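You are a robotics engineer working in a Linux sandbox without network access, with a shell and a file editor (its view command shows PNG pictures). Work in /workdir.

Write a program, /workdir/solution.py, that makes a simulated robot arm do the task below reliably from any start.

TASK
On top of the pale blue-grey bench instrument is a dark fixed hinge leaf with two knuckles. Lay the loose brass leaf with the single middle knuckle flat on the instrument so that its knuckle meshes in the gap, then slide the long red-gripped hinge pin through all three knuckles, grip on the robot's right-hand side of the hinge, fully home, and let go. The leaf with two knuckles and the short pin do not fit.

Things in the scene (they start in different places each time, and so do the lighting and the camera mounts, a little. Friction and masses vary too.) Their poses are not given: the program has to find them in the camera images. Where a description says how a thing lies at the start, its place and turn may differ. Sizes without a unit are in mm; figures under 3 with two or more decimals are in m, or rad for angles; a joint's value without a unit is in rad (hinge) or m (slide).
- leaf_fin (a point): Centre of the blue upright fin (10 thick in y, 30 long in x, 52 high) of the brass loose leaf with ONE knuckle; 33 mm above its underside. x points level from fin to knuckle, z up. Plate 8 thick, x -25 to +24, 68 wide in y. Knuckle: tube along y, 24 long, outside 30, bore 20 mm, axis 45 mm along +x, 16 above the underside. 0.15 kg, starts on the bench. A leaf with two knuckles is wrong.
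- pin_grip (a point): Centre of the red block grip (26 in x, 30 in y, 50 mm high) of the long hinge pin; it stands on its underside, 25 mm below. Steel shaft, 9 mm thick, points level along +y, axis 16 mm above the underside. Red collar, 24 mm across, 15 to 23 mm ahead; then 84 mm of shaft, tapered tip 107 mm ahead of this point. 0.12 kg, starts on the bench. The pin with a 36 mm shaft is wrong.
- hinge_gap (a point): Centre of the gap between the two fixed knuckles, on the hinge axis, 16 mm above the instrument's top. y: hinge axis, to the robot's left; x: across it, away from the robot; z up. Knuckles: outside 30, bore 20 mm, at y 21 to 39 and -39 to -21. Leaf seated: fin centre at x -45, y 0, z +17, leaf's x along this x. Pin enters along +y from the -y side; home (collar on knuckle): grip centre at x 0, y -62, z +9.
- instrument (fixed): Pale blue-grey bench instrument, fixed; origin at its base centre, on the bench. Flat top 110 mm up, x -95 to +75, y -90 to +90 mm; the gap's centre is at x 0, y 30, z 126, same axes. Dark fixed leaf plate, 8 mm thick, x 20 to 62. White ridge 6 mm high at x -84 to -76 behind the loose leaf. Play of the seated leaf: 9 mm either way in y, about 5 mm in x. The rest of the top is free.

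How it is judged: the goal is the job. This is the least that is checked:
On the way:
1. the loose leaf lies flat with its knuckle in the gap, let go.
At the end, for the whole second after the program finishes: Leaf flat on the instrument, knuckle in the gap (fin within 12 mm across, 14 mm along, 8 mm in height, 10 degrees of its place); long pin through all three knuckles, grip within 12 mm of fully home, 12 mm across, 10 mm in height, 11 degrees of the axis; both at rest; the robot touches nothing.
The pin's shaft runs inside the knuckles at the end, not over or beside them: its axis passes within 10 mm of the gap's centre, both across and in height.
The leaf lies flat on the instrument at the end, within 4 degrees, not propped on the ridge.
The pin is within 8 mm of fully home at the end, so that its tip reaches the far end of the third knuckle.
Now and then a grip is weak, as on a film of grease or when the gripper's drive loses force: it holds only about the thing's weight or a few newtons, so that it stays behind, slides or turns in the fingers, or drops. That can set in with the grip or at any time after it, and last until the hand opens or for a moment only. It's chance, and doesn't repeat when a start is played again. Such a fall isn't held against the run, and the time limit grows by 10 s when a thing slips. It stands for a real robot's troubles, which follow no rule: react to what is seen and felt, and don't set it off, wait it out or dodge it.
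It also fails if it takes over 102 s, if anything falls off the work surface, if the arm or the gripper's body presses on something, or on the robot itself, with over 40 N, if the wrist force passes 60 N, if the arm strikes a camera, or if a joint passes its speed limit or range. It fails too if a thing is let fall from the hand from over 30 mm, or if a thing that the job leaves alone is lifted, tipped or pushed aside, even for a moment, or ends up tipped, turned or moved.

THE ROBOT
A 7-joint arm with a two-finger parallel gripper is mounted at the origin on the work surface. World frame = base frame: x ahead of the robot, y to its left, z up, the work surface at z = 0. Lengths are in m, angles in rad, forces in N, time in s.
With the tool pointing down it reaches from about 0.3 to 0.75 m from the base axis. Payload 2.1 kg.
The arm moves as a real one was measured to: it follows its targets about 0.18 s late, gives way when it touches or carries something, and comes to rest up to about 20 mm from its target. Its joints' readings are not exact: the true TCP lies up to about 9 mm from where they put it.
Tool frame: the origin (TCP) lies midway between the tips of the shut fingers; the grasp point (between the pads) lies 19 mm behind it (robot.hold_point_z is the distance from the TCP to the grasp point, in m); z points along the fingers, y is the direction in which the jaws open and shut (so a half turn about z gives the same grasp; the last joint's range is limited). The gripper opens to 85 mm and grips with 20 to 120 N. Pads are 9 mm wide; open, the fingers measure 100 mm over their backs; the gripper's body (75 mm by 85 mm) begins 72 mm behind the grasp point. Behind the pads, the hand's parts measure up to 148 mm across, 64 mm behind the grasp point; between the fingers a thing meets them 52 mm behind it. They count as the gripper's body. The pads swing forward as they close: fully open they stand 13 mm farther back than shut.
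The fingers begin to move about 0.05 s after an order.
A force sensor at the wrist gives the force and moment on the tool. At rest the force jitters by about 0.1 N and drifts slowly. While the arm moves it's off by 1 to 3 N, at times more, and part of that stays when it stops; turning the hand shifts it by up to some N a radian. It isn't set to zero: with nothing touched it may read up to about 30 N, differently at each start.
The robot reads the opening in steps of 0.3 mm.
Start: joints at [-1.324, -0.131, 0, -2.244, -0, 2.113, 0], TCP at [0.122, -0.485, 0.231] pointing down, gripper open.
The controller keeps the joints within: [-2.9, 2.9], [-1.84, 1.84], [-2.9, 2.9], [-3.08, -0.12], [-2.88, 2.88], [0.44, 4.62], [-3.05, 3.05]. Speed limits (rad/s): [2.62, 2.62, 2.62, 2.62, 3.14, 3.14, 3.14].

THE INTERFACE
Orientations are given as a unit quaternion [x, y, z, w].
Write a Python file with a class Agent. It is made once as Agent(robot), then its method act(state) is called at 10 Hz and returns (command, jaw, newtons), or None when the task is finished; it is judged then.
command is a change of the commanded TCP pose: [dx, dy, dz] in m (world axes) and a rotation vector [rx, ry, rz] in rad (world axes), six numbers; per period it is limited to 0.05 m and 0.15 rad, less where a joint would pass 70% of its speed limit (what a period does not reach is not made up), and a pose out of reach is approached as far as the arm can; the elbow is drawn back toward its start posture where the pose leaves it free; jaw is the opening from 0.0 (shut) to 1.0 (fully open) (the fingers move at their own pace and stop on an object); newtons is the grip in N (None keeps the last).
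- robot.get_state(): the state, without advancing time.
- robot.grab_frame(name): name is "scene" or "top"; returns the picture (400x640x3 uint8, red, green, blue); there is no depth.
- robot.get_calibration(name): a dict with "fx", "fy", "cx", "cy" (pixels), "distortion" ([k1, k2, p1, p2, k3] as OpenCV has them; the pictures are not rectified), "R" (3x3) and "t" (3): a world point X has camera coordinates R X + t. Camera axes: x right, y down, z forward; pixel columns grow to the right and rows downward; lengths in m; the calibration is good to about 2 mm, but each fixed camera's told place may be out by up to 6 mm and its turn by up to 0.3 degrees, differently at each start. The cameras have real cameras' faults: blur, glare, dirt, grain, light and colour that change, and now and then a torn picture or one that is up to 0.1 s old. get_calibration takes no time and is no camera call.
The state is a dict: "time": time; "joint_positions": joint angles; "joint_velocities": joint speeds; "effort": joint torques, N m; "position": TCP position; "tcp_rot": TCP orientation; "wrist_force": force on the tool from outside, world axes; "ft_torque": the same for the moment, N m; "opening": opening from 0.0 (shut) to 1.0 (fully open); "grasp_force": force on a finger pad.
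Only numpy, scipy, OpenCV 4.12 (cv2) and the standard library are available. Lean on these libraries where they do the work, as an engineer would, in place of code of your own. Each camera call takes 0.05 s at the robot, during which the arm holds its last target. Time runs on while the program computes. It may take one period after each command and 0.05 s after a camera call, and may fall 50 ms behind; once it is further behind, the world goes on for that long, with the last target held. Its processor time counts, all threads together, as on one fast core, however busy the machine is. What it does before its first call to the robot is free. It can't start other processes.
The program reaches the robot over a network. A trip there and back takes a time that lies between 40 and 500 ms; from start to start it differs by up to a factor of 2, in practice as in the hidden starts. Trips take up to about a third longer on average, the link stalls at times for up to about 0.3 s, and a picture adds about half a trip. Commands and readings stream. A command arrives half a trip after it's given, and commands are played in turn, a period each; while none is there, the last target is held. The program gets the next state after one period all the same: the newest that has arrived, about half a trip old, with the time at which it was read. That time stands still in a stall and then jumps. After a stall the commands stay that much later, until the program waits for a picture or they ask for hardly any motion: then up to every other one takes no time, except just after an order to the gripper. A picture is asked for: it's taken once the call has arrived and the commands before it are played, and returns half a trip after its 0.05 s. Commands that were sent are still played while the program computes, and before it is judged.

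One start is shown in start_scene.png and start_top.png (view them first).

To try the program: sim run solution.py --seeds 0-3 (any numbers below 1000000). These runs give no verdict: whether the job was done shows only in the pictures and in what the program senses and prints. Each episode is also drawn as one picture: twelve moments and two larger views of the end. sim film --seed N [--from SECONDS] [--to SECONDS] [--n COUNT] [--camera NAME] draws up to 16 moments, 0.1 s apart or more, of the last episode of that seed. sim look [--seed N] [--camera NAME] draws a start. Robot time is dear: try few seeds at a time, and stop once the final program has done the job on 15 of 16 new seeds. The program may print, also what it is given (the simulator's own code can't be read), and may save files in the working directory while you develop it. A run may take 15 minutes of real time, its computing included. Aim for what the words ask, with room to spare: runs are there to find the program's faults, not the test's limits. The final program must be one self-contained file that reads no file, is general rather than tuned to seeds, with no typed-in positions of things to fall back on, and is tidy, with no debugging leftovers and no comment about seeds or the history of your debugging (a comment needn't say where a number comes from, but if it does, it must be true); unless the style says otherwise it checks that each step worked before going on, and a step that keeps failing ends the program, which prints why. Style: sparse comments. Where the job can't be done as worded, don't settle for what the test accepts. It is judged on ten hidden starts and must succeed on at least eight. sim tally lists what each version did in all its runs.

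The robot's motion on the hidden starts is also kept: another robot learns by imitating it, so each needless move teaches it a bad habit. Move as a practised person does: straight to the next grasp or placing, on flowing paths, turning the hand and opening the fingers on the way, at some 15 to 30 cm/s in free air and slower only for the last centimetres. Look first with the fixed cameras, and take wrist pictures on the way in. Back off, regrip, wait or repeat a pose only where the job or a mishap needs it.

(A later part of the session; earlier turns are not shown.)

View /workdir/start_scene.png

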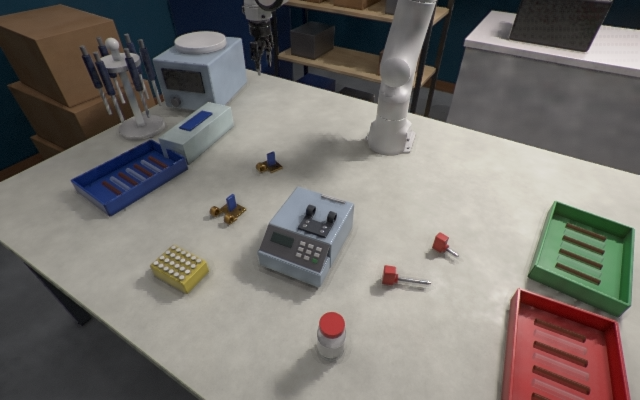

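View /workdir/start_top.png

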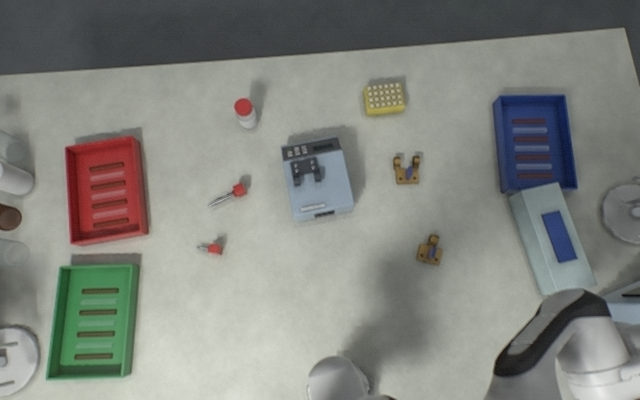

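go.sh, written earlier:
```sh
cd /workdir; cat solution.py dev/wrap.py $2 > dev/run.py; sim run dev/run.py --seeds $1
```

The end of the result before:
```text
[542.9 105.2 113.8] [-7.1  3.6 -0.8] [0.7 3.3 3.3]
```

```bash
cd /workdir/dev; python3 - <<'E'
from ed import *
rep("link(joint, heel, 15, 9.7)])","link(joint, heel, 15, 9.7)], origin=(0, 0, 3.3))")
rep('''def mm(x, y, z):''','''def flattened(T, z):
    return pose([*T[:2, 3], z], turn(np.arctan2(T[1, 0], T[0, 0]) * Z))


def yaws(step):
    return Rotation.from_euler('z', np.arange(0, 360, step)[:, None], degrees=True).as_matrix()


def mm(x, y, z):''')
rep('''

# ---------------------------------------------------------------- drawing''','''

def hand_outline(opening):
    """Points on the outside of the gripper, its camera and the wrist, in the tool frame."""
    sections = [(z, 7, opening / MM / 2 + 8) for z in (0, -20, -40)]
    sections += [(-55, 14, opening / MM / 2 + 26), (-75, 20, 62), (-95, 38, 68), (-115, 38, 66)]
    sections += [(z, 42, 44) for z in range(-135, -320, -30)]
    points = [(a * x, b * y, z) for z, x, y in sections for a in (-1, 0, 1) for b in (-1, 0, 1) if b or a and z < -90]
    return np.array(points + [(x, y, z) for x in (70, 100) for y in (-40, 40) for z in (-160, -210)]) * MM


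# ---------------------------------------------------------------- drawing''')
sub("    def tint(self, colour)","class Patch",'''    def tint(self, colour):
        """How strongly a colour shows at each pixel, where it didn't in the backdrop."""
        def amount(image):
            light, a, b = cv2.split(image)
            if colour == 'red':
                strength = a - 0.6 * abs(b - 0.55 * a)
            elif colour == 'brass':
                strength = b - 0.7 * abs(a - 0.35 * b) - 0.5 * abs(a)
            else:
                strength = -b - 0.12
            return np.maximum(strength / (light + 0.2), 0)
        if self.backdrop is None:
            return amount(self.image)
        return np.maximum(amount(self.image) - 1.5 * cv2.dilate(amount(self.backdrop), None), 0)

    @cached_property
    def thin_detail(self):
        light = self.log_light()
        return soften(abs(light - soften(light, 1.2)), 1.0) * (cv2.dilate(self.tint('red'), None, iterations=2) < 0.08)


''')
rep("import lru_cache","import cached_property, lru_cache")
rep("from typing import Callable\n","")
rep("from functools import cached_property, lru_cache\n","from functools import cached_property, lru_cache\nfrom itertools import product\n")
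sub("def best_turn","def align_cameras",'''def best_turn(views, shape, point, step):
    return max((correlate(views, shape, pose(point, R)) for R in yaws(step)), key=lambda f: f[0])


def find_leaves(views):
    """The leaves on the bench, likeliest first: whether each has one knuckle, and its pose in each view."""
    found = []
    for point in blobs(views, [('brass', 8 * MM, 20 * MM), ('blue', 35 * MM, 8 * MM)], 0, 0.015):
        tries = [(*best_turn(views, shape, point + 33 * MM * Z, 20), shape) for shape in (LEAF, WRONG_LEAF)]
        score, poses, shape = max(tries, key=lambda f: f[0])
        if score > 0.65:
            match, poses = fit_each(views, shape, poses)
            found.append((match, shape is LEAF, poses))
    return [f[1:] for f in sorted(found, key=lambda f: (not f[1], -f[0])) if f[0] > 0.8]


def shaft_trace(views, poses, rotations):
    """How much thin detail shows along the near and the far part of a pin's shaft, for each rotation."""
    line = np.einsum('nij,kj->nki', rotations, [mm(0, y, -9) for y in range(32, 102, 5)])
    trace = 0
    for view, T in zip(views, poses):
        around = view.thin_detail[view.camera.window(T[:3, 3], 35)]
        trace += (np.sqrt(view.sample(view.thin_detail, T[:3, 3] + line)) - np.sqrt(np.median(around))) / len(views)
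    return trace[:, :5].mean(1), trace[:, 7:].mean(1)


def true_up_shaft(view, T, axis, length=100 * MM):
    """Turn a pin about an axis until its shaft runs as in the view; the pose and whether that is clear."""
    angles = np.radians(np.arange(-14, 14.1, 0.4))
    line = np.array([y * Y - 9 * MM * Z for y in np.linspace(30 * MM, length, 35)]) @ T[:3, :3].T
    side = np.cross(T[:3, 1], T[:3, 3] - view.camera.eye)
    offsets = np.arange(-16, 17)
    band = line[None] + offsets[:, None, None] * MM * side / norm(side)
    points = T[:3, 3] + np.einsum('nij,akj->naki', Rotation.from_rotvec(angles[:, None] * axis).as_matrix(), band)
    light = view.sample(view.image[..., 0].copy(), points.reshape(len(angles), -1, 3)).reshape(points.shape[:3])
    ridges = ndimage.gaussian_filter1d(np.log(np.maximum(light, 0) + 0.05), 1.5, axis=1, order=2, truncate=6).mean(2)
    energy = ndimage.gaussian_filter1d(ridges ** 2 @ np.exp(-0.5 * (offsets / 6) ** 2), 1.5)
    clear = length > 65 * MM and energy.max() > 2 * np.median(energy)
    return nudge(T, np.r_[0, 0, 0, clear * angles[np.argmax(energy)] * axis]), clear


def find_pins(views):
    """The pins on the bench, longest first: whether each is long, and its pose in each view."""
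    points = blobs(views, [('red', 30 * MM, 8 * MM)], 0, 0.2)
    tries = [best_turn(views, PIN_GRIP, point + 25 * MM * Z, 45) for point in points]
    grips, found, rotations = [poses for score, poses in tries if score > 0.65], [], yaws(1.5)
    for poses in grips:
        for i, view in enumerate(views):
            view.scenery = [(PIN_GRIP, other[i]) for other in grips if other is not poses]
        near, far = shaft_trace(views, poses, rotations)
        best = np.argmax(near + np.minimum(near, far))
        R, is_long = rotations[best], far[best] > 0.45 * near[best]
        match, poses[:] = fit_each(views, PIN_GRIP, [pose(T[:3, 3], R) for T in poses], shifts([X, Y]))
        if is_long:
            R = true_up_shaft(views[0], poses[0], Z)[0][:3, :3]
            poses[:] = [pose(T[:3, 3], R) for T in poses]
        if match > 0.7:
            found.append((far[best], is_long, poses))
    return [f[1:] for f in sorted(found, key=lambda f: -f[0])]


def refine_jointly(views, shape, T, freedoms):
    patches = [Patch(view, [(shape, T)]) for view in views]
    (T,), _ = refine(patches, [T], freedoms)
    return np.mean([patch.match() * min(patch.hue() / 0.7, 1) for patch in patches]), T


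def fit_fallen_leaf(views, point):
    """The match and pose of the leaf on the surface at a point; two views also show if it's propped up."""
    match, T = refine_jointly(views, LEAF, best_turn(views, LEAF, point + 33 * MM * Z, 15)[1][0], ON_SURFACE)
    if len(views) > 1:
        for _ in range(2):
            free_match, propped = refine_jointly(views, LEAF, T, shifts([X, Y, Z]) + spins([X, Y, Z], 0.3))
            if free_match > match + 0.015:
                match, T = free_match, propped
    return match, T


def fit_fallen_pin(views, point):
    """The match and pose of the pin on the surface at a point, whichever face of its grip is down."""
    found = []
    for up, height in ((Z, 25), (X, 13), (-X, 13), (Y, 15), (-Z, 25)):
        stance = Rotation.align_vectors([Z], [up])[0].as_matrix()
        scores, poses = zip(*[correlate(views, PIN_GRIP, pose(point + height * MM * Z, R @ stance)) for R in yaws(20)])
        poses, rotations = poses[np.argmax(scores)], yaws(2) @ stance
        shaft = np.mean(shaft_trace(views, poses, rotations), axis=0)
        best = np.argmax(shaft + np.interp(np.arange(0, 360, 2), np.arange(0, 360, 20), scores, period=360))
        T = pose(poses[0][:3, 3], rotations[best])
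        match, T = refine_jointly(views, PIN_GRIP, T, ON_SURFACE if up is Y else shifts([X, Y]))
        if up is not Y:
            T = true_up_shaft(views[0], T, Z)[0]
        found.append((match + 0.4 * np.mean(shaft_trace(views, [T] * len(views), T[None, :3, :3])), match, T))
    self_dbg.append(np.round([f[:2] for f in found],2).tolist())
    return max(found, key=lambda f: f[0])[1:]
self_dbg=[]


''')
rep("            leaves.sort(key=lambda found: not found[0])\n","")
rep('''class Servo:''','''def joint_step(q, T, elbow_pull):
    """Joints nearer to a TCP pose, chosen as the arm's controller chooses them."""
    here, J, _ = kinematics(q)
    inverse = np.linalg.pinv(J)
    return q + inverse @ between(here, T) - elbow_pull * q[2] * (np.eye(7) - inverse @ J)[2]


def reachable(q, poses):
    """Whether the arm can pass through the poses with its joints well within their ranges."""
    for goal in poses:
        start = kinematics(q)[0]
        twist = between(start, goal)
        for share in np.minimum(np.arange(1, 15) / 12, 1):
            q = joint_step(q, nudge(start, share * twist), 0.15)
            if np.any(q < JOINT_RANGES[0] + 0.12) or np.any(q > JOINT_RANGES[1] - 0.12) or q[3] > -0.7:
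                return False
    return True


class Servo:''')
rep("FLANGE, TOOL =","JOINT_RANGES = np.array([[-2.9, -1.84, -2.9, -3.08, -2.88, 0.44, -3.05], [2.9, 1.84, 2.9, -0.12, 2.88, 4.62, 3.05]])\nFLANGE, TOOL =")
sub("        for _ in range(2):\n            T, J, _ = kinematics(self.q)","        self.trail.extend","        self.q = joint_step(self.q, nudge(aim, self.trim), 0)\n")
sub("        for elbow_pull in","        self.sliding = np.clip","""        self.q = joint_step(joint_step(self.q, aim, 0.085), aim, 0)
        _, self.J, flange = kinematics(self.q)
""")
sub("GAP = 47","class Agent",'''GAP = 47 * MM
CLUTTER = 62 * MM
SEAT, HOME = mm(-45, 0, 17), mm(0, -62, 9)
BORE, PIN_TIP = mm(45, 0, -17), mm(0, 107, -9)
PIN_START_Y = -157 * MM
CASE = mm(-95, -120, -126), mm(138, 60, -16)
KNUCKLES = mm(-15, -39, -16), mm(15, 39, 15)
ACROSS_X = turn(np.pi / 2 * Z) @ DOWN


@dataclass(eq=False)
class Part:
    name: str
    shape: Shape
    grasps: list
    height: float
    weight: float
    turn_limit: float
    place: np.ndarray
    parking: np.ndarray
    pose: np.ndarray = None


def distance_to_box(points, low, high):
    return np.max(np.maximum(low - points, points - high), axis=-1)


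''')
sub("        self.leaf = Part(","        self.belief = Belief()","""        self.leaf = Part('leaf', LEAF, [(pose(mm(1, 0, -11), DOWN), 10 * MM), (pose(mm(0, 0, -2), ACROSS_X), 30 * MM)],
                         height=33 * MM, weight=1.5, turn_limit=0.14, place=SEAT, parking=SEAT)
        self.pin = Part('pin', PIN, [(pose(mm(0, 0, -12), ACROSS_X), 26 * MM)],
                        height=25 * MM, weight=1.2, turn_limit=0.065, place=HOME, parking=mm(42, -82, 9))
""")
rep("self.opening() > self.held.width - 4 * MM","self.opening() > self.width - 4 * MM")
rep("""                elif not self.pin_home():
""","""                elif self.pin.pose[2, 2] < 0.9:
                    yield from self.stand_pin_up()
                elif not self.pin_home():
""")
rep("ATTEMPTS = 7","ATTEMPTS = 9")
rep("return np.all(abs(self.misplacement(self.pin)[:3]) < mm(8, 4.5, 5))","return self.threaded(self.pin.pose) and abs(self.misplacement(self.pin)[1]) < 4.5 * MM")
rep("    def force(self):",'''    def obstacles(self, part):
        """Boxes to keep out of while handling a part, each with the pose of its frame."""
        boxes = [(self.hinge, *CASE), (self.hinge, *KNUCKLES)]
        others = self.spares + [(p.shape, p.pose) for p in (self.leaf, self.pin) if p is not part]
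        for shape, T in others:
            boxes += {LEAF: [(T, mm(-15, -5, -33), mm(15, 5, 26))], PIN_GRIP: [(T, mm(-13, -15, -25), mm(13, 60, 25))]
                      }.get(shape, [(T, shape.points.min(0), shape.points.max(0))])
        return boxes

    def clearance(self, points, part):
        return min(distance_to_box(apply(inv(T), points), low, high).min() for T, low, high in self.obstacles(part))

    def in_sight(self, name, points):
        """Whether the instrument leaves a camera's view of the points free."""
        rays = self.cameras[name].eye - points
        along = points + np.linspace(0.01, 0.25, 25)[:, None, None] * rays
        return distance_to_box(apply(inv(self.hinge), along), CASE[0], CASE[1]).min() > -3 * MM

    def force(self):''')
rep("return min(patch.match(), patch.hue()), T, hand, covariance","return patch.match() * min(patch.hue() / 0.7, 1), T, hand, covariance")
sub("        T, _ = true_up_shaft(view, T, hand[:3, 2])","    def look_in_hand",'''        visible = min(-50 * MM - self.at_hinge(T)[1, 3], 100 * MM) if self.threaded(T) else 100 * MM
        match, seen, hand, covariance = self.fit_with_hand(view, PIN, true_up_shaft(view, T, hand[:3, 2], visible)[0], slides)
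        sight = np.cross(seen[:3, 1], np.cross(seen[:3, 3] - view.camera.eye, seen[:3, 1]))
        seen, clear = true_up_shaft(view, seen, sight / norm(sight), visible)
        self.clarity = clear
        if not clear:
            return match, pose(seen[:3, 3], T[:3, :3]), hand, covariance, np.zeros((0, 3))
        return match, seen, hand, np.insert(np.insert(covariance, 2, 0, axis=0), 2, 0, axis=1), sight[None] / norm(sight)

''')
rep("""        else:
            raise Mishap('it does not lie in the fingers as it should')
""","""        else:
            if resting:
                return
            raise Mishap('it does not lie in the fingers as it should')
""")
rep("""        T = self.at_hinge(part.pose)
        T = self.hinge @ pose([*T[:2, 3], part.place[2]], turn(np.arctan2(T[1, 0], T[0, 0]) * Z))
""","""        T = flattened(part.pose, TOP + part.height)
""")
sub("        outline = mm(1, 1, 1)","        heights[0], heights[-1] =","""        outline = hand_outline(GAP)
        if self.held:
            outline = np.vstack([outline, apply(self.belief.in_hand(), self.held.shape.points[::5])])
        boxes = [(inv(T), low, high, apply(T, list(product(*zip(low, high))))[:, 2].max())
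                 for T, low, high in self.obstacles(self.held)]
        shares, heights = np.linspace(0, 1, 21), []
        for share in shares:
            T = nudge(start, share * twist)
            points, floor = apply(T, outline), np.full(len(outline), CLUTTER)
            for to_box, low, high, top in boxes:
                if top > CLUTTER:
                    over = distance_to_box(apply(to_box, points * [1, 1, 0] + top * Z), low, high) < 25 * MM
                    floor[over] = np.maximum(floor[over], top)
            heights.append(T[2, 3] + np.max(floor + 26 * MM - points[:, 2]))
""")
sub("    def choose_grasp","    def release",'''    def choose_grasp(self, part):
        """The usual grasp with the least turning, unless something or a joint's range is in its way."""
        options = []
        for (grasp, width), flip in product(part.grasps, (np.eye(4), HALF_TURN)):
            pick, place = part.pose @ grasp @ flip, self.hinge @ pose(part.place) @ grasp @ flip
            turning = norm(between(self.aim, pick)[3:]) + norm(between(pick, place)[3:])
            crowding = max(3 * MM - self.clearance(apply(pick, hand_outline(GAP)), part), 0)
            cost = turning + 4 * (grasp is not part.grasps[0][0]) + crowding / MM + (flip is HALF_TURN)
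            options.append((cost, grasp @ flip, width, [pick, place]))
        for _, grasp, width, path in sorted(options, key=lambda option: option[0]):
            if reachable(self.servo.q, path):
                return grasp, width
        raise Failure(f'the {part.name} is out of reach')

    def pick(self, part, grasp, width):
        self.jaw, self.width = max(GAP, width + 22 * MM), width
        yield from self.travel(part.pose @ grasp, 0, 85 * MM, 2.5 * MM)
        for _ in range(3):
            self.jaw = 0
            yield from self.wait(9, self.firm)
            if not -4 * MM < self.opening() - width < 9 * MM:
                raise Mishap('the fingers did not close on it')
            self.held, T = part, inv(self.hand()) @ part.pose
            self.belief.take(nudge(T, np.r_[0, 0, 0, -between(inv(grasp), T)[3] * X]))
            if part.pose[2, 2] > 0.999 and self.in_sight('scene', apply(part.pose, part.shape.points[::8])):
                self.look_in_hand(resting=True)
                self.learn_level(part.pose[2, 3] - part.height)
            else:
                yield from self.wait(3)
                self.belief.loosen()
            if self.firm():
                self.loaded = True
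                return
            print(f'The grip on the {part.name} is weak: gripping again.')
            part.pose = moved(part.pose, (self.carried() - part.pose)[:3, 3] * [1, 1, 0])
            self.held, self.jaw = None, width + 14 * MM
            yield from self.wait(5)
        raise Mishap('the grip stays weak')

''')
rep("self.held, self.loaded, self.jaw = None, False, GAP\n","self.held, self.loaded, self.jaw = None, False, max(GAP, self.width + 18 * MM)\n")
sub("    def lay_leaf","    def pin_at",'''    def lay_leaf(self):
        yield from self.pick(self.leaf, *self.choose_grasp(self.leaf))
        for _ in range(3):
            yield from self.bring(pose(SEAT + 38 * MM * Z), 20 * MM)
            above = yield from self.lower(pose(SEAT), 3.0)
            if above < 14 * MM:
                break
            print('The leaf caught on a knuckle: lifting it again.')
            yield from self.back_off(max(38 * MM - above, 10 * MM) * Z, 0.1)
            self.belief.loosen()
        else:
            raise Mishap('it will not go down into the gap')
        if abs(above) < 4 * MM and not self.grip_faltered:
            self.learn_level(TOP)
        yield from self.release()
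        if not self.see_at_rest(self.leaf) or not self.leaf_seated():
            raise Mishap('it is not seated')

''')
rep("yield from self.pick(self.pin)","yield from self.pick(self.pin, *self.choose_grasp(self.pin))")
rep("""        self.see_at_rest(self.leaf)
        if not self.see_at_rest(self.pin) or not self.pin_home():
            raise Mishap('it is not home')
""","""        if not (self.see_at_rest(self.pin) and self.pin_home() and self.see_at_rest(self.leaf)):
            raise Mishap('the hinge does not look finished')
""")
sub("    def set_down",None,'''    def set_down(self, part):
        """Stand the part on the instrument, with a light grip so that it levels itself, and let go."""
        if self.loaded:
            place, threaded = pose(part.parking), part is self.pin and self.threaded(self.carried())
            if threaded and self.at_hinge(self.carried())[1, 3] > -112 * MM:
                place = flattened(self.at_hinge(self.carried()), HOME[2])
            else:
                if threaded:
                    yield from self.withdraw(np.inf)
                yield from self.travel(self.to_carry(moved(place, 38 * MM * Z)), 30 * MM, 0, 3 * MM)
            self.squeeze = 20
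            yield from self.lower(place, 7.0)
        yield from self.release()

    def recover(self, part):
        """Get the hand empty and find out where the parts now are."""
        for _ in range(3):
            try:
                if self.holding():
                    yield from self.set_down(part)
            except Mishap as mishap:
                print(f'While setting it down: {mishap}.')
                yield from self.back_off(25 * MM * Z, 0.1)
        if self.holding():
            raise Failure(f'could not set the {part.name} down')
        self.held, self.loaded, self.jaw, self.squeeze = None, False, GAP, GRIP_FORCE
        yield from self.wait(4)
        if norm(self.aim[:3, 3] - part.pose[:3, 3]) < 50 * MM:
            yield from self.back_off(65 * MM * Z, 0.18)
        yield from self.find_again(part)
        if part is self.pin and not self.see_at_rest(self.leaf):
            yield from self.find_again(self.leaf)

    def find_again(self, part):
        """Look with the scene camera; failing that, move the arm out of the top camera's way."""
        if self.locate(part, {'scene': self.look('scene', part)}, 0.88):
            return
        y = self.aim[1, 3]
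        for side in (-np.sign(y), np.sign(y)):
            place = np.array([0.35, np.clip(y + 0.27 * side, -0.4, 0.4), 0.27])
            goal = pose(place, turn(np.arctan2(place[1], place[0]) * Z) @ DOWN)
            yield from self.follow(self.route(goal, 0, 0), lambda: False)
            yield from self.wait(4)
            self.rest_force = np.array(self.state['wrist_force'])
            if self.locate(part, {name: self.look(name, part) for name in self.cameras}, 0.78):
                return
        raise Failure(f'cannot find the {part.name} lying in a way that it can be gripped')

    def locate(self, part, views, least_match):
        marks, fit = ([('red', 18 * MM, 8 * MM)], fit_fallen_pin) if part is self.pin else (
            [('brass', 8 * MM, 20 * MM), ('blue', 35 * MM, 8 * MM)], fit_fallen_leaf)
        found = []
        for level in (0, TOP):
            for point in blobs(list(views.values())[-1:], marks, level, 0.1):
                on_top = distance_to_box(apply(inv(self.hinge), point)[:2], CASE[0][:2], mm(80, 60, 0)[:2]) < 0
                around = point + mm(25, 25, 25) * [[-1, 0, 0.3], [1, 0, 0.3], [0, -1, 0.3], [0, 1, 0.3]]
                seen_by = [view for name, view in views.items() if self.in_sight(name, around)]
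                if on_top == (level == TOP) and seen_by and all(norm((point - T[:3, 3])[:2]) > 22 * MM for _, T in self.spares):
                    found.append(fit(seen_by, point))
        match, T = max(found, key=lambda f: f[0], default=(0, None))
        self.found = found
        if match < least_match:
            return False
        part.pose = T
        if part is self.pin:
            aligned = pose([*T[:2, 3], TOP + part.height], self.hinge[:3, :3])
            shaft_hidden = self.at_hinge(T)[1, 3] > -100 * MM and T[2, 3] > TOP + 20 * MM
            if shaft_hidden and self.threaded(aligned):
                part.pose = aligned
        return True

    def plan_righting(self):
        """A slanted grasp, and where to put the pin down a quarter turn nearer to upright."""
        T = self.pin.pose
        up = np.round(T[2, :3])
        next_up, height = (Y, 15 * MM) if up[2] else (Z, 25 * MM)
        closing, width = np.cross(up, next_up), 30 * MM if up[0] else 26 * MM
        point = -2 * MM * up + (11 if up[0] else -2) * MM * next_up
        stance = Rotation.align_vectors([Z], [next_up])[0].as_matrix()
        level = T[2, 3] - abs(up) @ mm(13, 15, 25)
        places = [np.r_[T[:2, 3], level + height], np.r_[self.pin_origin[:2], height]]
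        outline, options = hand_outline(width + 22 * MM), []
        for slant, sign in product(np.radians([35, 45, 55]), (1, -1)):
            approach = -np.cos(slant) * up - np.sin(slant) * next_up
            grasp = pose(point, np.c_[np.cross(sign * closing, approach), sign * closing, approach])
            pick = T @ grasp
            crowding = max(5 * MM - self.clearance(apply(pick, outline), self.pin), 0)
            for place, R in product(places, yaws(30)):
                target = pose(place, R @ stance)
                put = target @ grasp
                room = min(self.clearance(apply(put, outline), self.pin),
                           self.clearance(apply(moved(target, 15 * MM * Z), np.vstack([PIN.points[::6], hand_outline(GAP) @ ACROSS_X.T])), self.pin))
                outward = sum(max(-pose_[:2, 2] @ pose_[:2, 3] / norm(pose_[:2, 3]), 0) for pose_ in (pick, put))
                turning = sum(norm(between(a, b)[3:]) for a, b in ((self.aim, pick), (pick, put), (target, self.hinge)))
                cost = (crowding + max(12 * MM - room, 0)) / MM + 2 * outward + turning + 5 * norm(place - T[:3, 3])
                options.append((cost, grasp, target, [moved(pick, 0.1 * Z), pick, moved(put, 0.1 * Z), put]))
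        for cost, grasp, target, path in sorted(options, key=lambda option: option[0])[:60]:
            if cost < 20 and reachable(self.servo.q, path):
                return grasp, width, target
        raise Failure('the pin has tipped over where it cannot be stood up')

    def stand_pin_up(self):
        print('The pin has tipped over: standing it up.')
        grasp, width, target = self.plan_righting()
        yield from self.pick(self.pin, grasp, width)
        target = self.at_hinge(target)
        yield from self.travel(self.to_carry(moved(target, 20 * MM * Z)), 60 * MM, 40 * MM, 4 * MM)
        yield from self.lower(target, 3.0)
        yield from self.release()
        yield from self.back_off(75 * MM * Z, 0.18)
        yield from self.find_again(self.pin)
''')
rep("        for name, view in zip(self.cameras, views):\n","        self.pin_origin = self.pin.pose[:3, 3]\n        for name, view in zip(self.cameras, views):\n")
save()
E
cat > loc.py <<'E'
from replay import *
import time
T=[]
for k in sys.argv[1:]:
    d,a=start(k);L=d['log'];ps=[i for i,p in enumerate(d['pics']) if p[3] and 'recover' in L[p[3]-1]['w']];a.robot.i=ps[0]
    part=a.pin if any('fit_pin' in l['w'] for l in L) else a.leaf
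    if part is a.pin:a.leaf.pose=a.hinge@pose(SEAT)
    t0=time.process_time();v=a.look('scene',part);V={'scene':v}
    tops=[i for i in ps if d['pics'][i][0]=='top']
    if tops: a.robot.i=tops[0]-1;V={n:a.look(n,part) for n in a.cameras}
    solution.self_dbg.clear();ok=a.locate(part,V,.78)
    print(k,list(V),ok,[(round(float(m),2),(U[:3,3]*1e3).round(),U[2,:3].round(1)) for m,U in a.found],solution.self_dbg,'%.2f'%(time.process_time()-t0))
    for v in V.values():
      u,w=v.camera.project(part.pose[:3,3])[0].astype(int);im=cv2.resize(unopp(v.image[w-40:w+40,u-40:u+40]),None,fx=4,fy=4,interpolation=cv2.INTER_CUBIC)
      if ok:
        for p in v.camera.project(apply(part.pose,part.shape.points[::2])): cv2.circle(im,tuple(((p-(u-40,w-40)+.5)*4).astype(int)),1,(0,255,0),-1)
      T.append(im)
    if ok and part is a.pin and part.pose[2,2]<.9:
        a.servo=Servo(a.state['joint_positions']);a.aim=a.hand();t0=time.process_time()
        try: g,w,tg=a.plan_righting();print('   pick z',(part.pose@g)[:3,2],'put z',(tg@g)[:3,2],tg[:3,3]*1e3,tg[:3,1],'%.2f'%(time.process_time()-t0))
        except Failure as e:print(e)
while len(T)%6:T.append(0*T[0])
cv2.imwrite('../pics/r.png',np.vstack([np.hstack(T[i:i+6]) for i in range(0,len(T),6)]))
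E
export OMP_NUM_THREADS=1; python3 loc.py 5961 28043 18618 33687 13865 5605 46810 21212 4740 9667 56685 2>&1 | head -40
```

```text
5961 ['scene'] False [] [] 0.04
28043 ['scene'] True [(0.96, array([492., 262.,  25.]), array([0., 0., 1.])), (0.55, array([ 556., -241.,   13.]), array([1., 0., 0.])), (0.94, array([ 456., -254.,   25.]), array([0., 0., 1.]))] [[[1.0199999809265137, 0.9599999785423279], [1.0099999904632568, 0.9599999785423279], [0.9900000095367432, 0.949999988079071], [0.9200000166893005, 0.9200000166893005], [0.9900000095367432, 0.9399999976158142]], [[0.49000000953674316, 0.4300000071525574], [0.6299999952316284, 0.550000011920929], [0.46000000834465027, 0.4000000059604645], [0.5799999833106995, 0.5299999713897705], [0.4699999988079071, 0.4000000059604645]], [[1.0199999809265137, 0.9399999976158142], [1.0, 0.949999988079071], [0.8700000047683716, 0.8299999833106995], [0.7699999809265137, 0.699999988079071], [0.5699999928474426, 0.5099999904632568]]] 1.00
18618 ['scene'] False [(0.17, array([598.,  23., 143.]), array([0., 0., 1.]))] [] 0.10
33687 ['scene'] False [(0.09, array([510., -46., 143.]), array([0., 0., 1.]))] [] 0.10
13865 ['scene'] True [(0.93, array([506., 224.,  15.]), array([0., 1., 0.])), (0.16, array([244.,  22.,  13.]), array([-1.,  0.,  0.])), (0.02, array([204.,  46.,  25.]), array([ 0.,  0., -1.]))] [[[0.8299999833106995, 0.8100000023841858], [0.9599999785423279, 0.9100000262260437], [0.9100000262260437, 0.8600000143051147], [0.9800000190734863, 0.9300000071525574], [0.8299999833106995, 0.8199999928474426]], [[0.27000001072883606, 0.1599999964237213], [0.25999999046325684, 0.1599999964237213], [0.2800000011920929, 0.1599999964237213], [0.23000000417232513, 0.14000000059604645], [0.20999999344348907, 0.12999999523162842]], [[0.14000000059604645, 0.03999999910593033], [0.11999999731779099, 0.029999999329447746], [0.14000000059604645, 0.019999999552965164], [0.05999999865889549, 0.03999999910593033], [0.15000000596046448, 0.019999999552965164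]]] 0.76
   pick z [-0.3  0.5 -0.8] put z [ 0.4 -0.7 -0.6] [505.9 224.2  25. ] [-0.5  0.9  0. ] 0.12
5605 ['scene'] True [(0.95, array([357., 409.,  13.]), array([1., 0., 0.])), (0.77, array([ 607., -337.,   13.]), array([-1.,  0.,  0.])), (0.58, array([587.,  82., 135.]), array([0., 0., 1.]))] [[[0.949999988079071, 0.8799999952316284], [1.0099999904632568, 0.949999988079071], [0.9399999976158142, 0.8799999952316284], [0.9300000071525574, 0.9300000071525574], [0.8600000143051147, 0.8199999928474426]], [[0.6100000143051147, 0.5199999809265137], [0.23999999463558197, 0.17000000178813934], [0.8500000238418579, 0.7699999809265137], [0.14000000059604645, 0.11999999731779099], [0.18000000715255737, 0.10999999940395355]], [[0.6200000047683716, 0.5799999833106995], [0.15000000596046448, 0.07000000029802322], [0.49000000953674316, 0.41999998688697815], [0.5799999833106995, 0.5699999928474426], [0.23000000417232513, 0.1599999964237213]]] 0.89
   pick z [ 0.6  0.1 -0.8] put z [-0.7  0.4 -0.6] [357.3 409.2  25. ] [0.5 0.9 0. ] 0.16
46810 ['scene'] True [(0.93, array([ 493., -336.,   13.]), array([-1.,  0.,  0.])), (0.13, array([252., -85.,  15.]), array([0., 1., 0.])), (0.83, array([587., 109., 135.]), array([0., 0., 1.]))] [[[0.9599999785423279, 0.8899999856948853], [0.5099999904632568, 0.4099999964237213], [0.9800000190734863, 0.9300000071525574], [0.9200000166893005, 0.9100000262260437], [0.44999998807907104, 0.36000001430511475]], [[0.17000000178813934, 0.05999999865889549], [0.15000000596046448, 0.019999999552965164], [0.1599999964237213, 0.05999999865889549], [0.23000000417232513, 0.12999999523162842], [0.18000000715255737, 0.07000000029802322]], [[0.8899999856948853, 0.8299999833106995], [0.20000000298023224, 0.17000000178813934], [0.27000001072883606, 0.2199999988079071], [0.5299999713897705, 0.5], [0.1899999976158142, 0.14000000059604645]]] 0.94
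the pin has tipped over where it cannot be stood up
21212 ['scene'] True [(0.96, array([505., 208.,  13.]), array([1., 0., 0.])), (0.35, array([247.,   8.,  15.]), array([0., 1., 0.])), (0.21, array([257.,  17.,  25.]), array([0., 0., 1.]))] [[[0.800000011920929, 0.7599999904632568], [1.0099999904632568, 0.9599999785423279], [0.9800000190734863, 0.9200000166893005], [0.949999988079071, 0.9399999976158142], [0.7400000095367432, 0.6800000071525574]], [[0.30000001192092896, 0.20999999344348907], [0.25999999046325684, 0.18000000715255737], [0.23999999463558197, 0.14000000059604645], [0.44999998807907104, 0.3499999940395355], [0.3499999940395355, 0.2199999988079071]], [[0.30000001192092896, 0.20999999344348907], [0.17000000178813934, 0.10000000149011612], [0.23000000417232513, 0.14000000059604645], [0.25, 0.20999999344348907], [0.28999999165534973, 0.17000000178813934]]] 0.81
the pin has tipped over where it cannot be stood up
4740 ['scene'] True [(0.95, array([540., 325.,  13.]), array([-1.,  0.,  0.])), (0.15, array([ 342., -285.,   13.]), array([-1.,  0.,  0.])), (0.2, array([ 463., -239.,   13.]), array([-1.,  0.,  0.]))] [[[0.8799999952316284, 0.8299999833106995], [0.9599999785423279, 0.8999999761581421], [1.0099999904632568, 0.949999988079071], [0.9399999976158142, 0.9399999976158142], [0.8999999761581421, 0.8500000238418579]], [[0.11999999731779099, 0.07000000029802322], [0.12999999523162842, 0.05999999865889549], [0.2199999988079071, 0.15000000596046448], [0.15000000596046448, 0.10999999940395355], [0.15000000596046448, 0.10000000149011612]], [[0.18000000715255737, 0.14000000059604645], [0.2800000011920929, 0.18000000715255737], [0.2800000011920929, 0.20000000298023224], [0.25999999046325684, 0.20000000298023224], [0.11999999731779099, 0.07999999821186066]]] 0.85
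   pick z [ 0.4  0.4 -0.8] put z [ 0.4  0.7 -0.6] [505.7 293.4  25. ] [-0.9  0.5  0. ] 0.36
9667 ['scene'] True [(0.14, array([ 428., -217.,   13.]), array([1., 0., 0.])), (0.8, array([606.,  95., 135.]), array([0., 0., 1.]))] [[[0.2199999988079071, 0.10000000149011612], [0.27000001072883606, 0.14000000059604645], [0.20999999344348907, 0.11999999731779099], [0.11999999731779099, 0.07000000029802322], [0.20000000298023224, 0.10000000149011612]], [[0.8600000143051147, 0.800000011920929], [0.5400000214576721, 0.5], [0.6800000071525574, 0.6200000047683716], [0.6299999952316284, 0.5899999737739563], [0.46000000834465027, 0.41999998688697815]]] 0.62
Traceback (most recent call last):
  File "/workdir/dev/loc.py", line 5, in <module>
    d,a=start(k);L=d['log'];ps=[i for i,p in enumerate(d['pics']) if p[3] and 'recover' in L[p[3]-1]['w']];a.robot.i=ps[0]
                                                                                                                     ~~^^^
IndexError: list index out of range
```

```bash
cd /workdir && wc -l solution.py && sed -n 1,520p solution.py
```

```bash
cd /workdir && sed -n '521,1100p' solution.py
```

```bash
cd /workdir && for f in dev/ed.py dev/wrap.py dev/go.sh dev/loc.py dev/t4.py; do echo "#### $f"; cat $f; done; tail -30 dev/droptest.py; sim tally
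```

```text
1363 solution.py
"""Lay the loose hinge leaf in its gap and slide the long pin home.

Things are found by drawing their models over the pictures. The arm hides its work from the
top camera, so hand and load are followed with the scene camera and a Kalman filter.
"""
from collections import deque
from dataclasses import dataclass
from functools import cached_property, lru_cache
from itertools import product

import cv2
import numpy as np
from scipy import ndimage
from scipy.optimize import least_squares
from scipy.spatial import ConvexHull
from scipy.spatial.transform import Rotation

cv2.setNumThreads(1)

MM = 1e-3
X, Y, Z = np.eye(3)
TOP = 110 * MM
PERIOD = 0.1
STROKE = 85 * MM
GRIP_FORCE = 70
CRUISE = 0.26
TURN_SPEED = 1.3
GOOD_MATCH = 0.75
ATTEMPTS = 9


class Mishap(Exception):
    """A step went wrong and is worth another try."""


class Failure(Exception):
    """The job can't go on."""


# ---------------------------------------------------------------- poses

def pose(p=(0, 0, 0), R=np.eye(3)):
    T = np.eye(4)
    T[:3, :3], T[:3, 3] = R, p
    return T


def turn(rotvec):
    return cv2.Rodrigues(np.asarray(rotvec, float))[0]


def apply(T, points):
    return np.asarray(points) @ T[:3, :3].T + T[:3, 3]


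def nudge(T, twist):
    """Shift T and turn it about its own origin, in world axes."""
    return pose(T[:3, 3] + twist[:3], turn(twist[3:]) @ T[:3, :3])


def between(A, B):
    return np.r_[B[:3, 3] - A[:3, 3], Rotation.from_matrix(B[:3, :3] @ A[:3, :3].T).as_rotvec()]


def moved(T, offset):
    return pose(T[:3, 3] + offset, T[:3, :3])


def flattened(T, z):
    return pose([*T[:2, 3], z], turn(np.arctan2(T[1, 0], T[0, 0]) * Z))


def yaws(step):
    return Rotation.from_euler('z', np.arange(0, 360, step)[:, None], degrees=True).as_matrix()


def mm(x, y, z):
    return np.array([x, y, z]) * MM


inv, norm = np.linalg.inv, np.linalg.norm
HALF_TURN = pose(R=np.diag([-1., -1, 1]))
DOWN = np.diag([1., -1, -1])


# ---------------------------------------------------------------- shapes, in mm

def box(colour, x, y, z):
    corners = np.array([[a, b, c] for a in x for b in y for c in z], float)
    sides = [(0, 1, 3, 2), (4, 6, 7, 5), (0, 4, 5, 1), (2, 3, 7, 6), (0, 2, 6, 4), (1, 5, 7, 3)]
    return [(corners[list(side)], (colour, i)) for i, side in enumerate(sides)]


def circle(radius, n):
    angles = 2 * np.pi * np.arange(n) / n
    return radius * np.cos(angles), radius * np.sin(angles)


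def rod(colour, x, y, z, radius, bore=0, tip=None, n=12):
    """A cylinder, tube or cone along y."""
    def ring(r, at):
        c, s = circle(r, n)
        return np.stack([x + c, np.full(n, at), z + s], 1)
    a, b = ring(radius, y[0]), ring(tip or radius, y[1])
    faces = [(np.array([a[i - 1], b[i - 1], b[i], a[i]]), (colour, 10 + i // 2)) for i in range(n)]
    if colour != 'steel':
        faces += [(a, (colour, 2)), (b[::-1], (colour, 3))]
    if bore:
        faces += [(ring(bore, y[0]), (colour, 'bore')), (ring(bore, y[1])[::-1], (colour, 'bore'))]
    return faces


def spot(colour, x, y, z, radius):
    c, s = circle(radius, 8)
    return [(np.stack([x + c, y + s, np.full(8, z)], 1), (colour, 'spot'))]


def link(a, b, width, thickness):
    """A black bar between two points of the y-z plane."""
    length = norm(b - a)
    s, c = (b - a) / length
    R = np.array([[1, 0, 0], [0, c, s], [0, -s, c]])
    bar = box('black', (-width / 2, width / 2), (-thickness / 2, thickness / 2), (-thickness / 3, length + thickness / 3))
    return [(corners @ R.T + [0, *a], ('black', 0)) for corners, _ in bar]


# Brightness, which shadows upset, counts for less than the two colour differences.
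OPPONENT = np.array([[0.13, 0.13, 0.13], [0.7, -0.7, 0], [0.4, 0.4, -0.8]], np.float32)
COLOURS = dict(bench=(185, 185, 185), brass=(140, 100, 40), blue=(45, 55, 140), red=(170, 50, 50),
               steel=(130, 130, 135), case=(140, 160, 180), dark=(60, 60, 65), white=(200, 200, 200),
               hole=(50, 35, 20), panel=(90, 90, 95), black=(45, 45, 45))


def nominal(names):
    return (np.array([COLOURS[name] for name in names], np.float32) / 185) @ OPPONENT.T


class Shape:
    """Convex solids in layers; seen from above, a layer covers those before it."""

    def __init__(self, *layers, origin=(0, 0, 0), outlined=True):
        self.outlined = outlined
        self.faces, self.solids, shades, points, count = [], [], [], [], 0
        for level, layer in enumerate(layers):
            for solid in layer:
                first = len(self.faces)
                for corners, shade in solid:
                    if shade not in shades:
                        shades.append(shade)
                    self.faces.append((slice(count, count + len(corners)), shades.index(shade)))
                    points.append((corners - origin) * MM)
                    count += len(corners)
                self.solids.append((level, np.vstack(points[first:]).mean(0), range(first, len(self.faces))))
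        self.points = np.vstack(points)
        first, second, third = (np.array([p[i] for p in points]) for i in range(3))
        self.anchors, self.normals = first, np.cross(second - first, third - second)
        self.colours = nominal(colour for colour, _ in shades)


KNUCKLE_PAIR = ((-39, -21), (21, 39))


def leaf_shape(knuckles):
    plate = box('brass', (-25, 24), (-34, 34), (0, 8)) + spot('hole', -10, -22, 8, 4) + spot('hole', -10, 22, 8, 4)
    necks = [box('brass', (24, 36), y, (0, 8)) for y in knuckles]
    tubes = [rod('brass', 45, y, 16, 15, bore=10) for y in knuckles]
    return Shape([plate] + necks, tubes + [box('blue', (-15, 15), (-5, 5), (8, 59))], origin=(0, 0, 33))


def pin_shape(with_shaft):
    solids = [box('red', (-13, 13), (-15, 15), (0, 50)), rod('red', 0, (15, 23), 16, 12)]
    if with_shaft:
        solids.append(rod('steel', 0, (23, 99), 16, 4.5, n=8) + rod('steel', 0, (99, 107), 16, 4.5, tip=2, n=8))
    return Shape([], solids, origin=(0, 0, 25))


def instrument_shape():
    """Its top and front panel, about the centre of the gap."""
    def on_panel(shade, down, y):
        corners = ((down[0], y[0]), (down[1], y[0]), (down[1], y[1]), (down[0], y[1]))
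        return [(np.array([[72.5 + 58.5 * s, at, 109.7 - 39.5 * s] for s, at in corners]), shade)]
    panel = on_panel(('panel', 0), (0, 1), (-118, 58)) + on_panel(('dark', 'display'), (0.22, 0.58), (-95.4, -35.3))
    for row, col in np.ndindex(3, 3):
        s, y = 0.28 + 0.21 * row, -10.3 + 22 * col
        panel += on_panel(('white', 'green' if row + col == 4 else 'key'), (s - 0.06, s + 0.06), (y - 6.3, y + 6.3))
    plate = box('dark', (20, 62), (-39, 39), (110, 118))
    for x in (33, 49):
        plate += spot('white', x, -24, 119, 4.8) + spot('white', x, 24, 119, 4.8)
    return Shape([box('case', (-95, 75), (-120, 60), (0, 110))[5:]], [panel],
                 [box('dark', (9, 20), y, (110, 118)) for y in KNUCKLE_PAIR],
                 [plate, box('white', (-84, -76), (-35, 35), (110, 116))],
                 [rod('dark', 0, y, 126, 15, bore=10) for y in KNUCKLE_PAIR], origin=(0, 0, 126), outlined=False)


@lru_cache
def finger_shape(opening):
    """One finger with its linkage and the gripper's body, in the tool frame."""
    out = opening / 2 - 5.7
    ahead = np.sqrt(57.5 ** 2 - out ** 2)
    swing = 0.6 - np.arctan2(out, ahead)
    root, drive = np.array([13.2, -115.8]), np.array([30.6, -118])
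    joint = root + [out, ahead]
    heel, crank = joint + [17.3, -6.3], drive + 29.3 * np.array([np.cos(swing), np.sin(swing)])
    pad = box('steel', (-5.3, 5.3), (opening / 2, opening / 2 + 7.5), (ahead - 101, ahead - 57.2))
    palm = [(corners, ('black', 0)) for corners, _ in box('black', (-15, 15), (0, 30), (-130, -93.5))]
    body = rod('dark', 0, (-175, -139.5), 0, 35.5, n=16) + rod('dark', 0, (-139.5, -122), 0, 35.5, tip=26, n=16)
    body = [(corners[:, [2, 0, 1]], ('dark', 0)) for corners, _ in body]
    return Shape([palm, link(drive, crank, 10, 9.4), link(root, joint, 24.5, 10.3), pad, body, link(crank, heel, 25.3, 10),
                  link(joint + [2.2, 0], joint + [2.2, 35], 12.5, 4.2), link(joint, heel, 15, 9.7)], origin=(0, 0, 3.3))


LEAF, WRONG_LEAF = leaf_shape([(-12, 12)]), leaf_shape(KNUCKLE_PAIR)
PIN, PIN_GRIP = pin_shape(True), pin_shape(False)
INSTRUMENT = instrument_shape()
WRIST = Shape([box('black', (-42, 42), (-42, 42), (-240, -175)), box('black', (30, 98), (-40, 40), (-215, -162))])


def hand_outline(opening):
    """Points on the outside of the gripper, its camera and the wrist, in the tool frame."""
    sections = [(z, 7, opening / MM / 2 + 8) for z in (0, -20, -40)]
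    sections += [(-55, 14, opening / MM / 2 + 26), (-75, 20, 62), (-95, 38, 68), (-115, 38, 66)]
    sections += [(z, 42, 44) for z in range(-135, -320, -30)]
    points = [(a * x, b * y, z) for z, x, y in sections for a in (-1, 0, 1) for b in (-1, 0, 1) if b or a and z < -90]
    return np.array(points + [(x, y, z) for x in (70, 100) for y in (-40, 40) for z in (-160, -210)]) * MM


# ---------------------------------------------------------------- drawing and fitting

FINE = 4
BLUR = 0.85


def soften(image, sigma):
    return cv2.GaussianBlur(image, (0, 0), sigma, borderType=cv2.BORDER_REPLICATE).reshape(image.shape)


def shade_numbers(items):
    """The number of each shape's first shade; 0 is the background."""
    shapes = list(dict.fromkeys(shape for shape, _ in items))
    return dict(zip(shapes, np.cumsum([1] + [len(shape.colours) for shape in shapes]).tolist()))


class Camera:
    def __init__(self, cal):
        self.K = np.array([[cal['fx'], 0, cal['cx']], [0, cal['fy'], cal['cy']], [0, 0, 1]])
        self.distortion = np.asarray(cal['distortion'], float)
        self.R = np.asarray(cal['R'], float)
        self.eye = -self.R.T @ cal['t']

    def project(self, points):
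        local = (np.reshape(points, (-1, 3)) - self.eye) @ self.R.T
        x, y = local[:, 0] / local[:, 2], local[:, 1] / local[:, 2]
        k1, k2, p1, p2, k3 = self.distortion
        r = x * x + y * y
        gain = 1 + r * (k1 + r * (k2 + r * k3))
        u = x * gain + 2 * p1 * x * y + p2 * (r + 2 * x * x)
        v = y * gain + 2 * p2 * x * y + p1 * (r + 2 * y * y)
        return np.stack([u * self.K[0, 0] + self.K[0, 2], v * self.K[1, 1] + self.K[1, 2]], 1)

    def at_height(self, uv, z):
        xy = cv2.undistortPoints(np.array([[uv]], float), self.K, self.distortion)[0, 0]
        ray = self.R.T @ [*xy, 1]
        return self.eye + ray * (z - self.eye[2]) / ray[2]

    def across(self, point):
        """Two directions square to the line of sight."""
        return np.linalg.svd([point - self.eye])[2][1:]

    def window(self, points, margin):
        uv = self.project(points)
        low = np.clip(np.floor(uv.min(0)) - margin, 0, (632, 392)).astype(int)
        high = np.clip(np.ceil(uv.max(0)) + margin, low + 8, (640, 400)).astype(int)
        return np.s_[low[1]:high[1], low[0]:high[0]]

    def paint(self, items, window, ranks={}):
        """Number each subpixel by the shade that the (shape, pose) items show there, or 0."""
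        rows, cols = window
        queue, first_shade = [], shade_numbers(items)
        for i, (shape, T) in enumerate(items):
            uv = (self.project(apply(T, shape.points)) - (cols.start, rows.start) + 0.5) * FINE - 0.5
            uv = np.round(uv * 16).astype(np.int32)
            eye = (self.eye - T[:3, 3]) @ T[:3, :3]
            facing = np.einsum('ij,ij->i', shape.normals, eye - shape.anchors) > 0
            for level, centre, faces in shape.solids:
                order = ranks.get(i, level * np.sign(eye[2]))
                queue.append((order, -norm(centre - eye), [
                    (uv[shape.faces[f][0]], first_shade[shape] + shape.faces[f][1]) for f in faces if facing[f]]))
        canvas = np.zeros(((rows.stop - rows.start) * FINE, (cols.stop - cols.start) * FINE), np.uint8)
        for _, _, polygons in sorted(queue, key=lambda entry: entry[:2]):
            for corners, shade in polygons:
                cv2.fillConvexPoly(canvas, corners, shade, cv2.LINE_8, 4)
        return canvas

    def silhouette(self, shape, T, window):
        return self.paint([(shape, T)], window)[FINE // 2::FINE, FINE // 2::FINE] > 0


class View:
    """A picture in opponent colours, scaled so that the bench is neutral."""

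    def __init__(self, camera, frame):
        self.camera = camera
        bench = frame[camera.window([[x, y, 0] for x in (0.3, 0.7) for y in (-0.35, 0.35)], 0)]
        white = np.median(bench[::4, ::4].reshape(-1, 3), axis=0)
        self.image = soften(cv2.transform(frame.astype(np.float32), OPPONENT / white), 0.6)
        self.backdrop, self.scenery = None, []

    def sample(self, values, points):
        uv = self.camera.project(points).reshape(*points.shape[:2], 2).astype(np.float32)
        return cv2.remap(values, uv, None, cv2.INTER_LINEAR, borderMode=cv2.BORDER_REPLICATE)

    def log_light(self):
        """Log brightness, less that of the backdrop if there is one."""
        light = np.log(np.maximum(self.image[..., 0], 0) + 0.05)
        return light if self.backdrop is None else light - np.log(np.maximum(self.backdrop[..., 0], 0) + 0.05)

    def tint(self, colour):
        """How strongly a colour shows at each pixel, where it didn't in the backdrop."""
        def amount(image):
            light, a, b = cv2.split(image)
            if colour == 'red':
                strength = a - 0.6 * abs(b - 0.55 * a)
            elif colour == 'brass':
                strength = b - 0.7 * abs(a - 0.35 * b) - 0.5 * abs(a)
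            else:
                strength = -b - 0.12
            return np.maximum(strength / (light + 0.2), 0)
        if self.backdrop is None:
            return amount(self.image)
        return np.maximum(amount(self.image) - 1.5 * cv2.dilate(amount(self.backdrop), None), 0)

    @cached_property
    def thin_detail(self):
        light = self.log_light()
        return soften(abs(light - soften(light, 1.2)), 1.0) * (cv2.dilate(self.tint('red'), None, iterations=2) < 0.08)


class Patch:
    """Compares a view with shapes drawn in whatever shades suit the view best."""

    def __init__(self, view, items, ranks={}, hidden_by=None):
        self.camera, self.ranks = view.camera, ranks
        self.shapes = [shape for shape, _ in items]
        self.window = self.camera.window(np.vstack([apply(T, shape.points) for shape, T in items]), 7)
        self.image = view.image[self.window]
        middle = items[0][1][:3, 3]
        self.scenery = [(shape, T) for shape, T in view.scenery
                        if 5 < norm(np.subtract(*self.camera.project([T[:3, 3], middle]))) < 45]
        height, width, _ = self.image.shape
        self.cells = (np.arange(height * FINE)[:, None] // FINE * width + np.arange(width * FINE) // FINE).ravel()
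        self.seen = np.ones(height * width, np.float32)
        if hidden_by:
            self.seen[self.camera.silhouette(*hidden_by, self.window).ravel()] = 0
        self.behind = np.zeros_like(self.image)
        if view.backdrop is not None:
            behind = view.backdrop[self.window]
            clear = self.paint([T for _, T in items]).reshape(height * FINE, -1)[::FINE, ::FINE] == 0
            self.behind = behind * np.median(self.image[clear, 0] / (behind[clear, 0] + 1e-3))
        ground = np.median((self.image - self.behind).reshape(-1, 3), axis=0)
        self.expected = np.vstack([ground] + [shape.colours for shape in shade_numbers(items + self.scenery)])

    def paint(self, poses):
        return self.camera.paint([*zip(self.shapes, poses), *self.scenery], self.window, self.ranks).ravel()

    def compare(self, poses):
        height, width, _ = self.image.shape
        count, outlined = len(self.expected), self.shapes[0].outlined
        share = np.bincount(self.cells * count + self.paint(poses), minlength=height * width * count)
        share = soften(share.reshape(height, width, count).astype(np.float32) / FINE ** 2, BLUR)
        clear = share[..., :1]
        near = np.minimum(soften(1 - clear, 2.0) * 12, 1) if outlined else np.maximum(1 - 10 * clear, 0)
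        self.trust = near = near.ravel() * self.seen
        self.share, target = share.reshape(-1, count), (self.image - clear * self.behind).reshape(-1, 3)
        for _ in range(2):
            weighted = self.share.T * self.trust
            inverse = inv(weighted @ self.share + 0.3 * np.eye(count, dtype=np.float32))
            self.shading = inverse @ weighted
            self.palette = self.shading @ target + 0.3 * inverse @ self.expected
            self.error = target - self.share @ self.palette
            if not outlined:
                trust = self.trust.reshape(height, width, 1)
                haze = soften(self.error.reshape(height, width, 3) * trust, 4) / (soften(trust, 4) + 1e-3)
                self.error -= haze.reshape(-1, 3)
            self.misfit = np.sum(self.error ** 2, 1)
            self.noise = max(self.trust @ self.misfit / (self.trust.sum() + 1e-6), 1e-4)
            self.trust = near / np.sqrt(1 + self.misfit / self.noise)
        self.contrast = np.sum(((self.image - self.behind).reshape(-1, 3) - self.palette[0]) ** 2, 1)

    def match(self):
        """How well the first item explains the picture around it: 1 at best."""
        cover = self.share[:, 1:1 + len(self.shapes[0].colours)].sum(1).reshape(self.image.shape[:2])
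        near = np.minimum(soften(cover, 2.0) * 12, 1).ravel() * self.seen
        return 1 - near @ self.misfit / (near @ self.contrast + 1e-6)

    def hue(self):
        """How nearly the fitted colours of the first item are those expected: 1 at best."""
        shades = slice(1, 1 + len(self.shapes[0].colours))
        area = (self.seen @ self.share[:, shades])[:, None]
        seen, expected = self.palette[shades, 1:], self.expected[shades, 1:]
        power = np.sum(area * expected ** 2) + 1e-6
        return np.sum(area * seen * expected) / np.sqrt(power * max(np.sum(area * seen ** 2), 0.04 * power))

    def slope(self, before, after):
        """The change in the drawing from one set of poses to another, less what other shades could mimic."""
        a, b = self.paint(before), self.paint(after)
        changed = np.flatnonzero(a != b)
        a, b, cells = a[changed], b[changed], self.cells[changed]
        change = self.palette[b] - self.palette[a] + ((b == 0) * 1. - (a == 0))[:, None] * self.behind.reshape(-1, 3)[cells]
        total = np.stack([np.bincount(cells, channel, len(self.seen)) for channel in change.T], 1)
        total = soften(total.reshape(self.image.shape).astype(np.float32) / FINE ** 2, BLUR).reshape(-1, 3)
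        return (total - self.share @ (self.shading @ total)).ravel()


def shifts(axes, spread=0.02, items=(0,)):
    return [(items, np.r_[axis, 0, 0, 0], spread, 1.2 * MM) for axis in axes]


def spins(axes, spread=0.5, items=(0,)):
    return [(items, np.r_[0, 0, 0, axis], spread, 0.02) for axis in axes]


ON_SURFACE = shifts([X, Y]) + spins([Z])


def refine(patches, poses, freedoms, rounds=12):
    """Gauss-Newton; the poses and the freedoms' covariance.

    A freedom is: the items it moves, its twist, its expected spread and a small step along it.
    """
    def stepped(amounts):
        return [nudge(T, sum((a * f[1] for a, f in zip(amounts, freedoms) if i in f[0]), np.zeros(6)))
                for i, T in enumerate(poses)]
    prior, small = np.diag([f[2] ** -2.0 for f in freedoms]), np.array([f[3] for f in freedoms])
    total, sloped_at = np.zeros(len(freedoms)), np.inf
    for _ in range(rounds):
        for patch in patches:
            patch.compare(stepped(total))
        if np.max(abs(total - sloped_at) / small) > 0.7:
            sloped_at = total.copy()
            slopes = [np.array([patch.slope(stepped(total - d), stepped(total + d)) for d in np.diag(small)])
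                      / (2 * small[:, None]) for patch in patches]
        H, g = prior.copy(), -prior @ total
        for patch, J in zip(patches, slopes):
            weighted = J * np.repeat(patch.trust, 3) / (6 * patch.noise)
            H += weighted @ J.T
            g += weighted @ patch.error.ravel()
        step = 1.3 * np.linalg.solve(H, g)
        total += step
        if np.max(abs(step) / small) < 0.1:
            break
    return stepped(total), inv(H)


def fit_each(views, shape, poses, freedoms=ON_SURFACE):
    """Fit a shape in each view on its own; the mean match and the poses."""
    patches = [Patch(view, [(shape, T)]) for view, T in zip(views, poses)]
    poses = [refine([patch], [T], freedoms)[0][0] for patch, T in zip(patches, poses)]
    return np.mean([patch.match() for patch in patches]), poses


# ---------------------------------------------------------------- finding things

def find_instrument(views):
    """Correlate its dark hinge and panel with the views as seen from straight above."""
    half = 120
    offsets = np.arange(-half, half + 1) * 4 * MM
    centre = np.array([0.5, 0, TOP + 5 * MM])
    grid = centre + np.stack(np.meshgrid(offsets, offsets, [0]), -1)[:, :, 0]
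    plan = sum(view.sample(view.image[..., 0].copy(), grid) for view in views)
    x, y = np.meshgrid(np.arange(-60, 97, 4), np.arange(-112, 57, 4))
    plate = (x > 20) & (x < 62) & (abs(y) < 39)
    knuckles = (x > -15) & (x <= 20) & (abs(abs(y) - 30) < 9)
    template = soften(np.float32(plate | knuckles | (x > 75)), 1.0)
    plan, template = plan - soften(plan, 5), soften(template, 5) - template
    found = []
    for yaw in range(-48, 49, 6):
        warp = cv2.getRotationMatrix2D((half, half), yaw, 1)
        score = cv2.matchTemplate(cv2.warpAffine(plan, warp, plan.shape), template, cv2.TM_CCOEFF_NORMED)
        _, best, _, (col, row) = cv2.minMaxLoc(score)
        R = turn(np.radians(yaw) * Z)
        found.append((best, pose(centre + R @ ([offsets[col], offsets[row], 0] + mm(-x.min(), -y.min(), 11)), R)))
    score, T = max(found, key=lambda f: f[0])
    return fit_each(views, INSTRUMENT, [T] * len(views))[1] if score > 0.35 else None


def blobs(views, marks, level, faintest):
    """Places within reach where small marks of (colour, height, size) lie above a level."""
    cell = 5 * MM
    grid = np.stack(np.meshgrid(np.arange(0.2, 0.8, cell), np.arange(-0.55, 0.55, cell), [level]), -1)[:, :, 0]
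    score = 1
    for colour, height, size in marks:
        for view in views:
            plan = view.sample(view.tint(colour), grid + height * Z)
            plan = cv2.morphologyEx(plan, cv2.MORPH_TOPHAT, np.ones((19, 19), np.uint8))
            score = score * np.sqrt(soften(plan, size / cell) + 1e-4)
    peaks = np.flatnonzero((score == ndimage.maximum_filter(score, 11)) & (score > faintest * score.max()))
    return grid.reshape(-1, 3)[peaks[np.argsort(-score.flat[peaks])][:4]]


def correlate(views, shape, T):
    """Slide a shape's colours over each view; the mean score and each view's best pose."""
    palette = np.vstack([np.zeros(3, np.float32), shape.colours])[:, 1:]
    score, poses, points = 0, [], apply(T, shape.points[::3])
    for view in views:
        camera = view.camera
        inner, outer = camera.window(points, 3), camera.window(points, 10)
        fine = np.take(palette, camera.paint([(shape, T)], inner), axis=0)
        template = soften(cv2.resize(fine, None, fx=1 / FINE, fy=1 / FINE, interpolation=cv2.INTER_AREA), 1.0)
        scores = cv2.matchTemplate(view.image[outer][..., 1:].copy(), template, cv2.TM_CCOEFF_NORMED)
        _, best, _, (col, row) = cv2.minMaxLoc(scores)
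        slide = (outer[1].start + col - inner[1].start, outer[0].start + row - inner[0].start)
        poses.append(pose(camera.at_height(camera.project(T[:3, 3])[0] + slide, T[2, 3]), T[:3, :3]))
        score += best / len(views)
    return score, poses


def best_turn(views, shape, point, step):
    return max((correlate(views, shape, pose(point, R)) for R in yaws(step)), key=lambda f: f[0])
```

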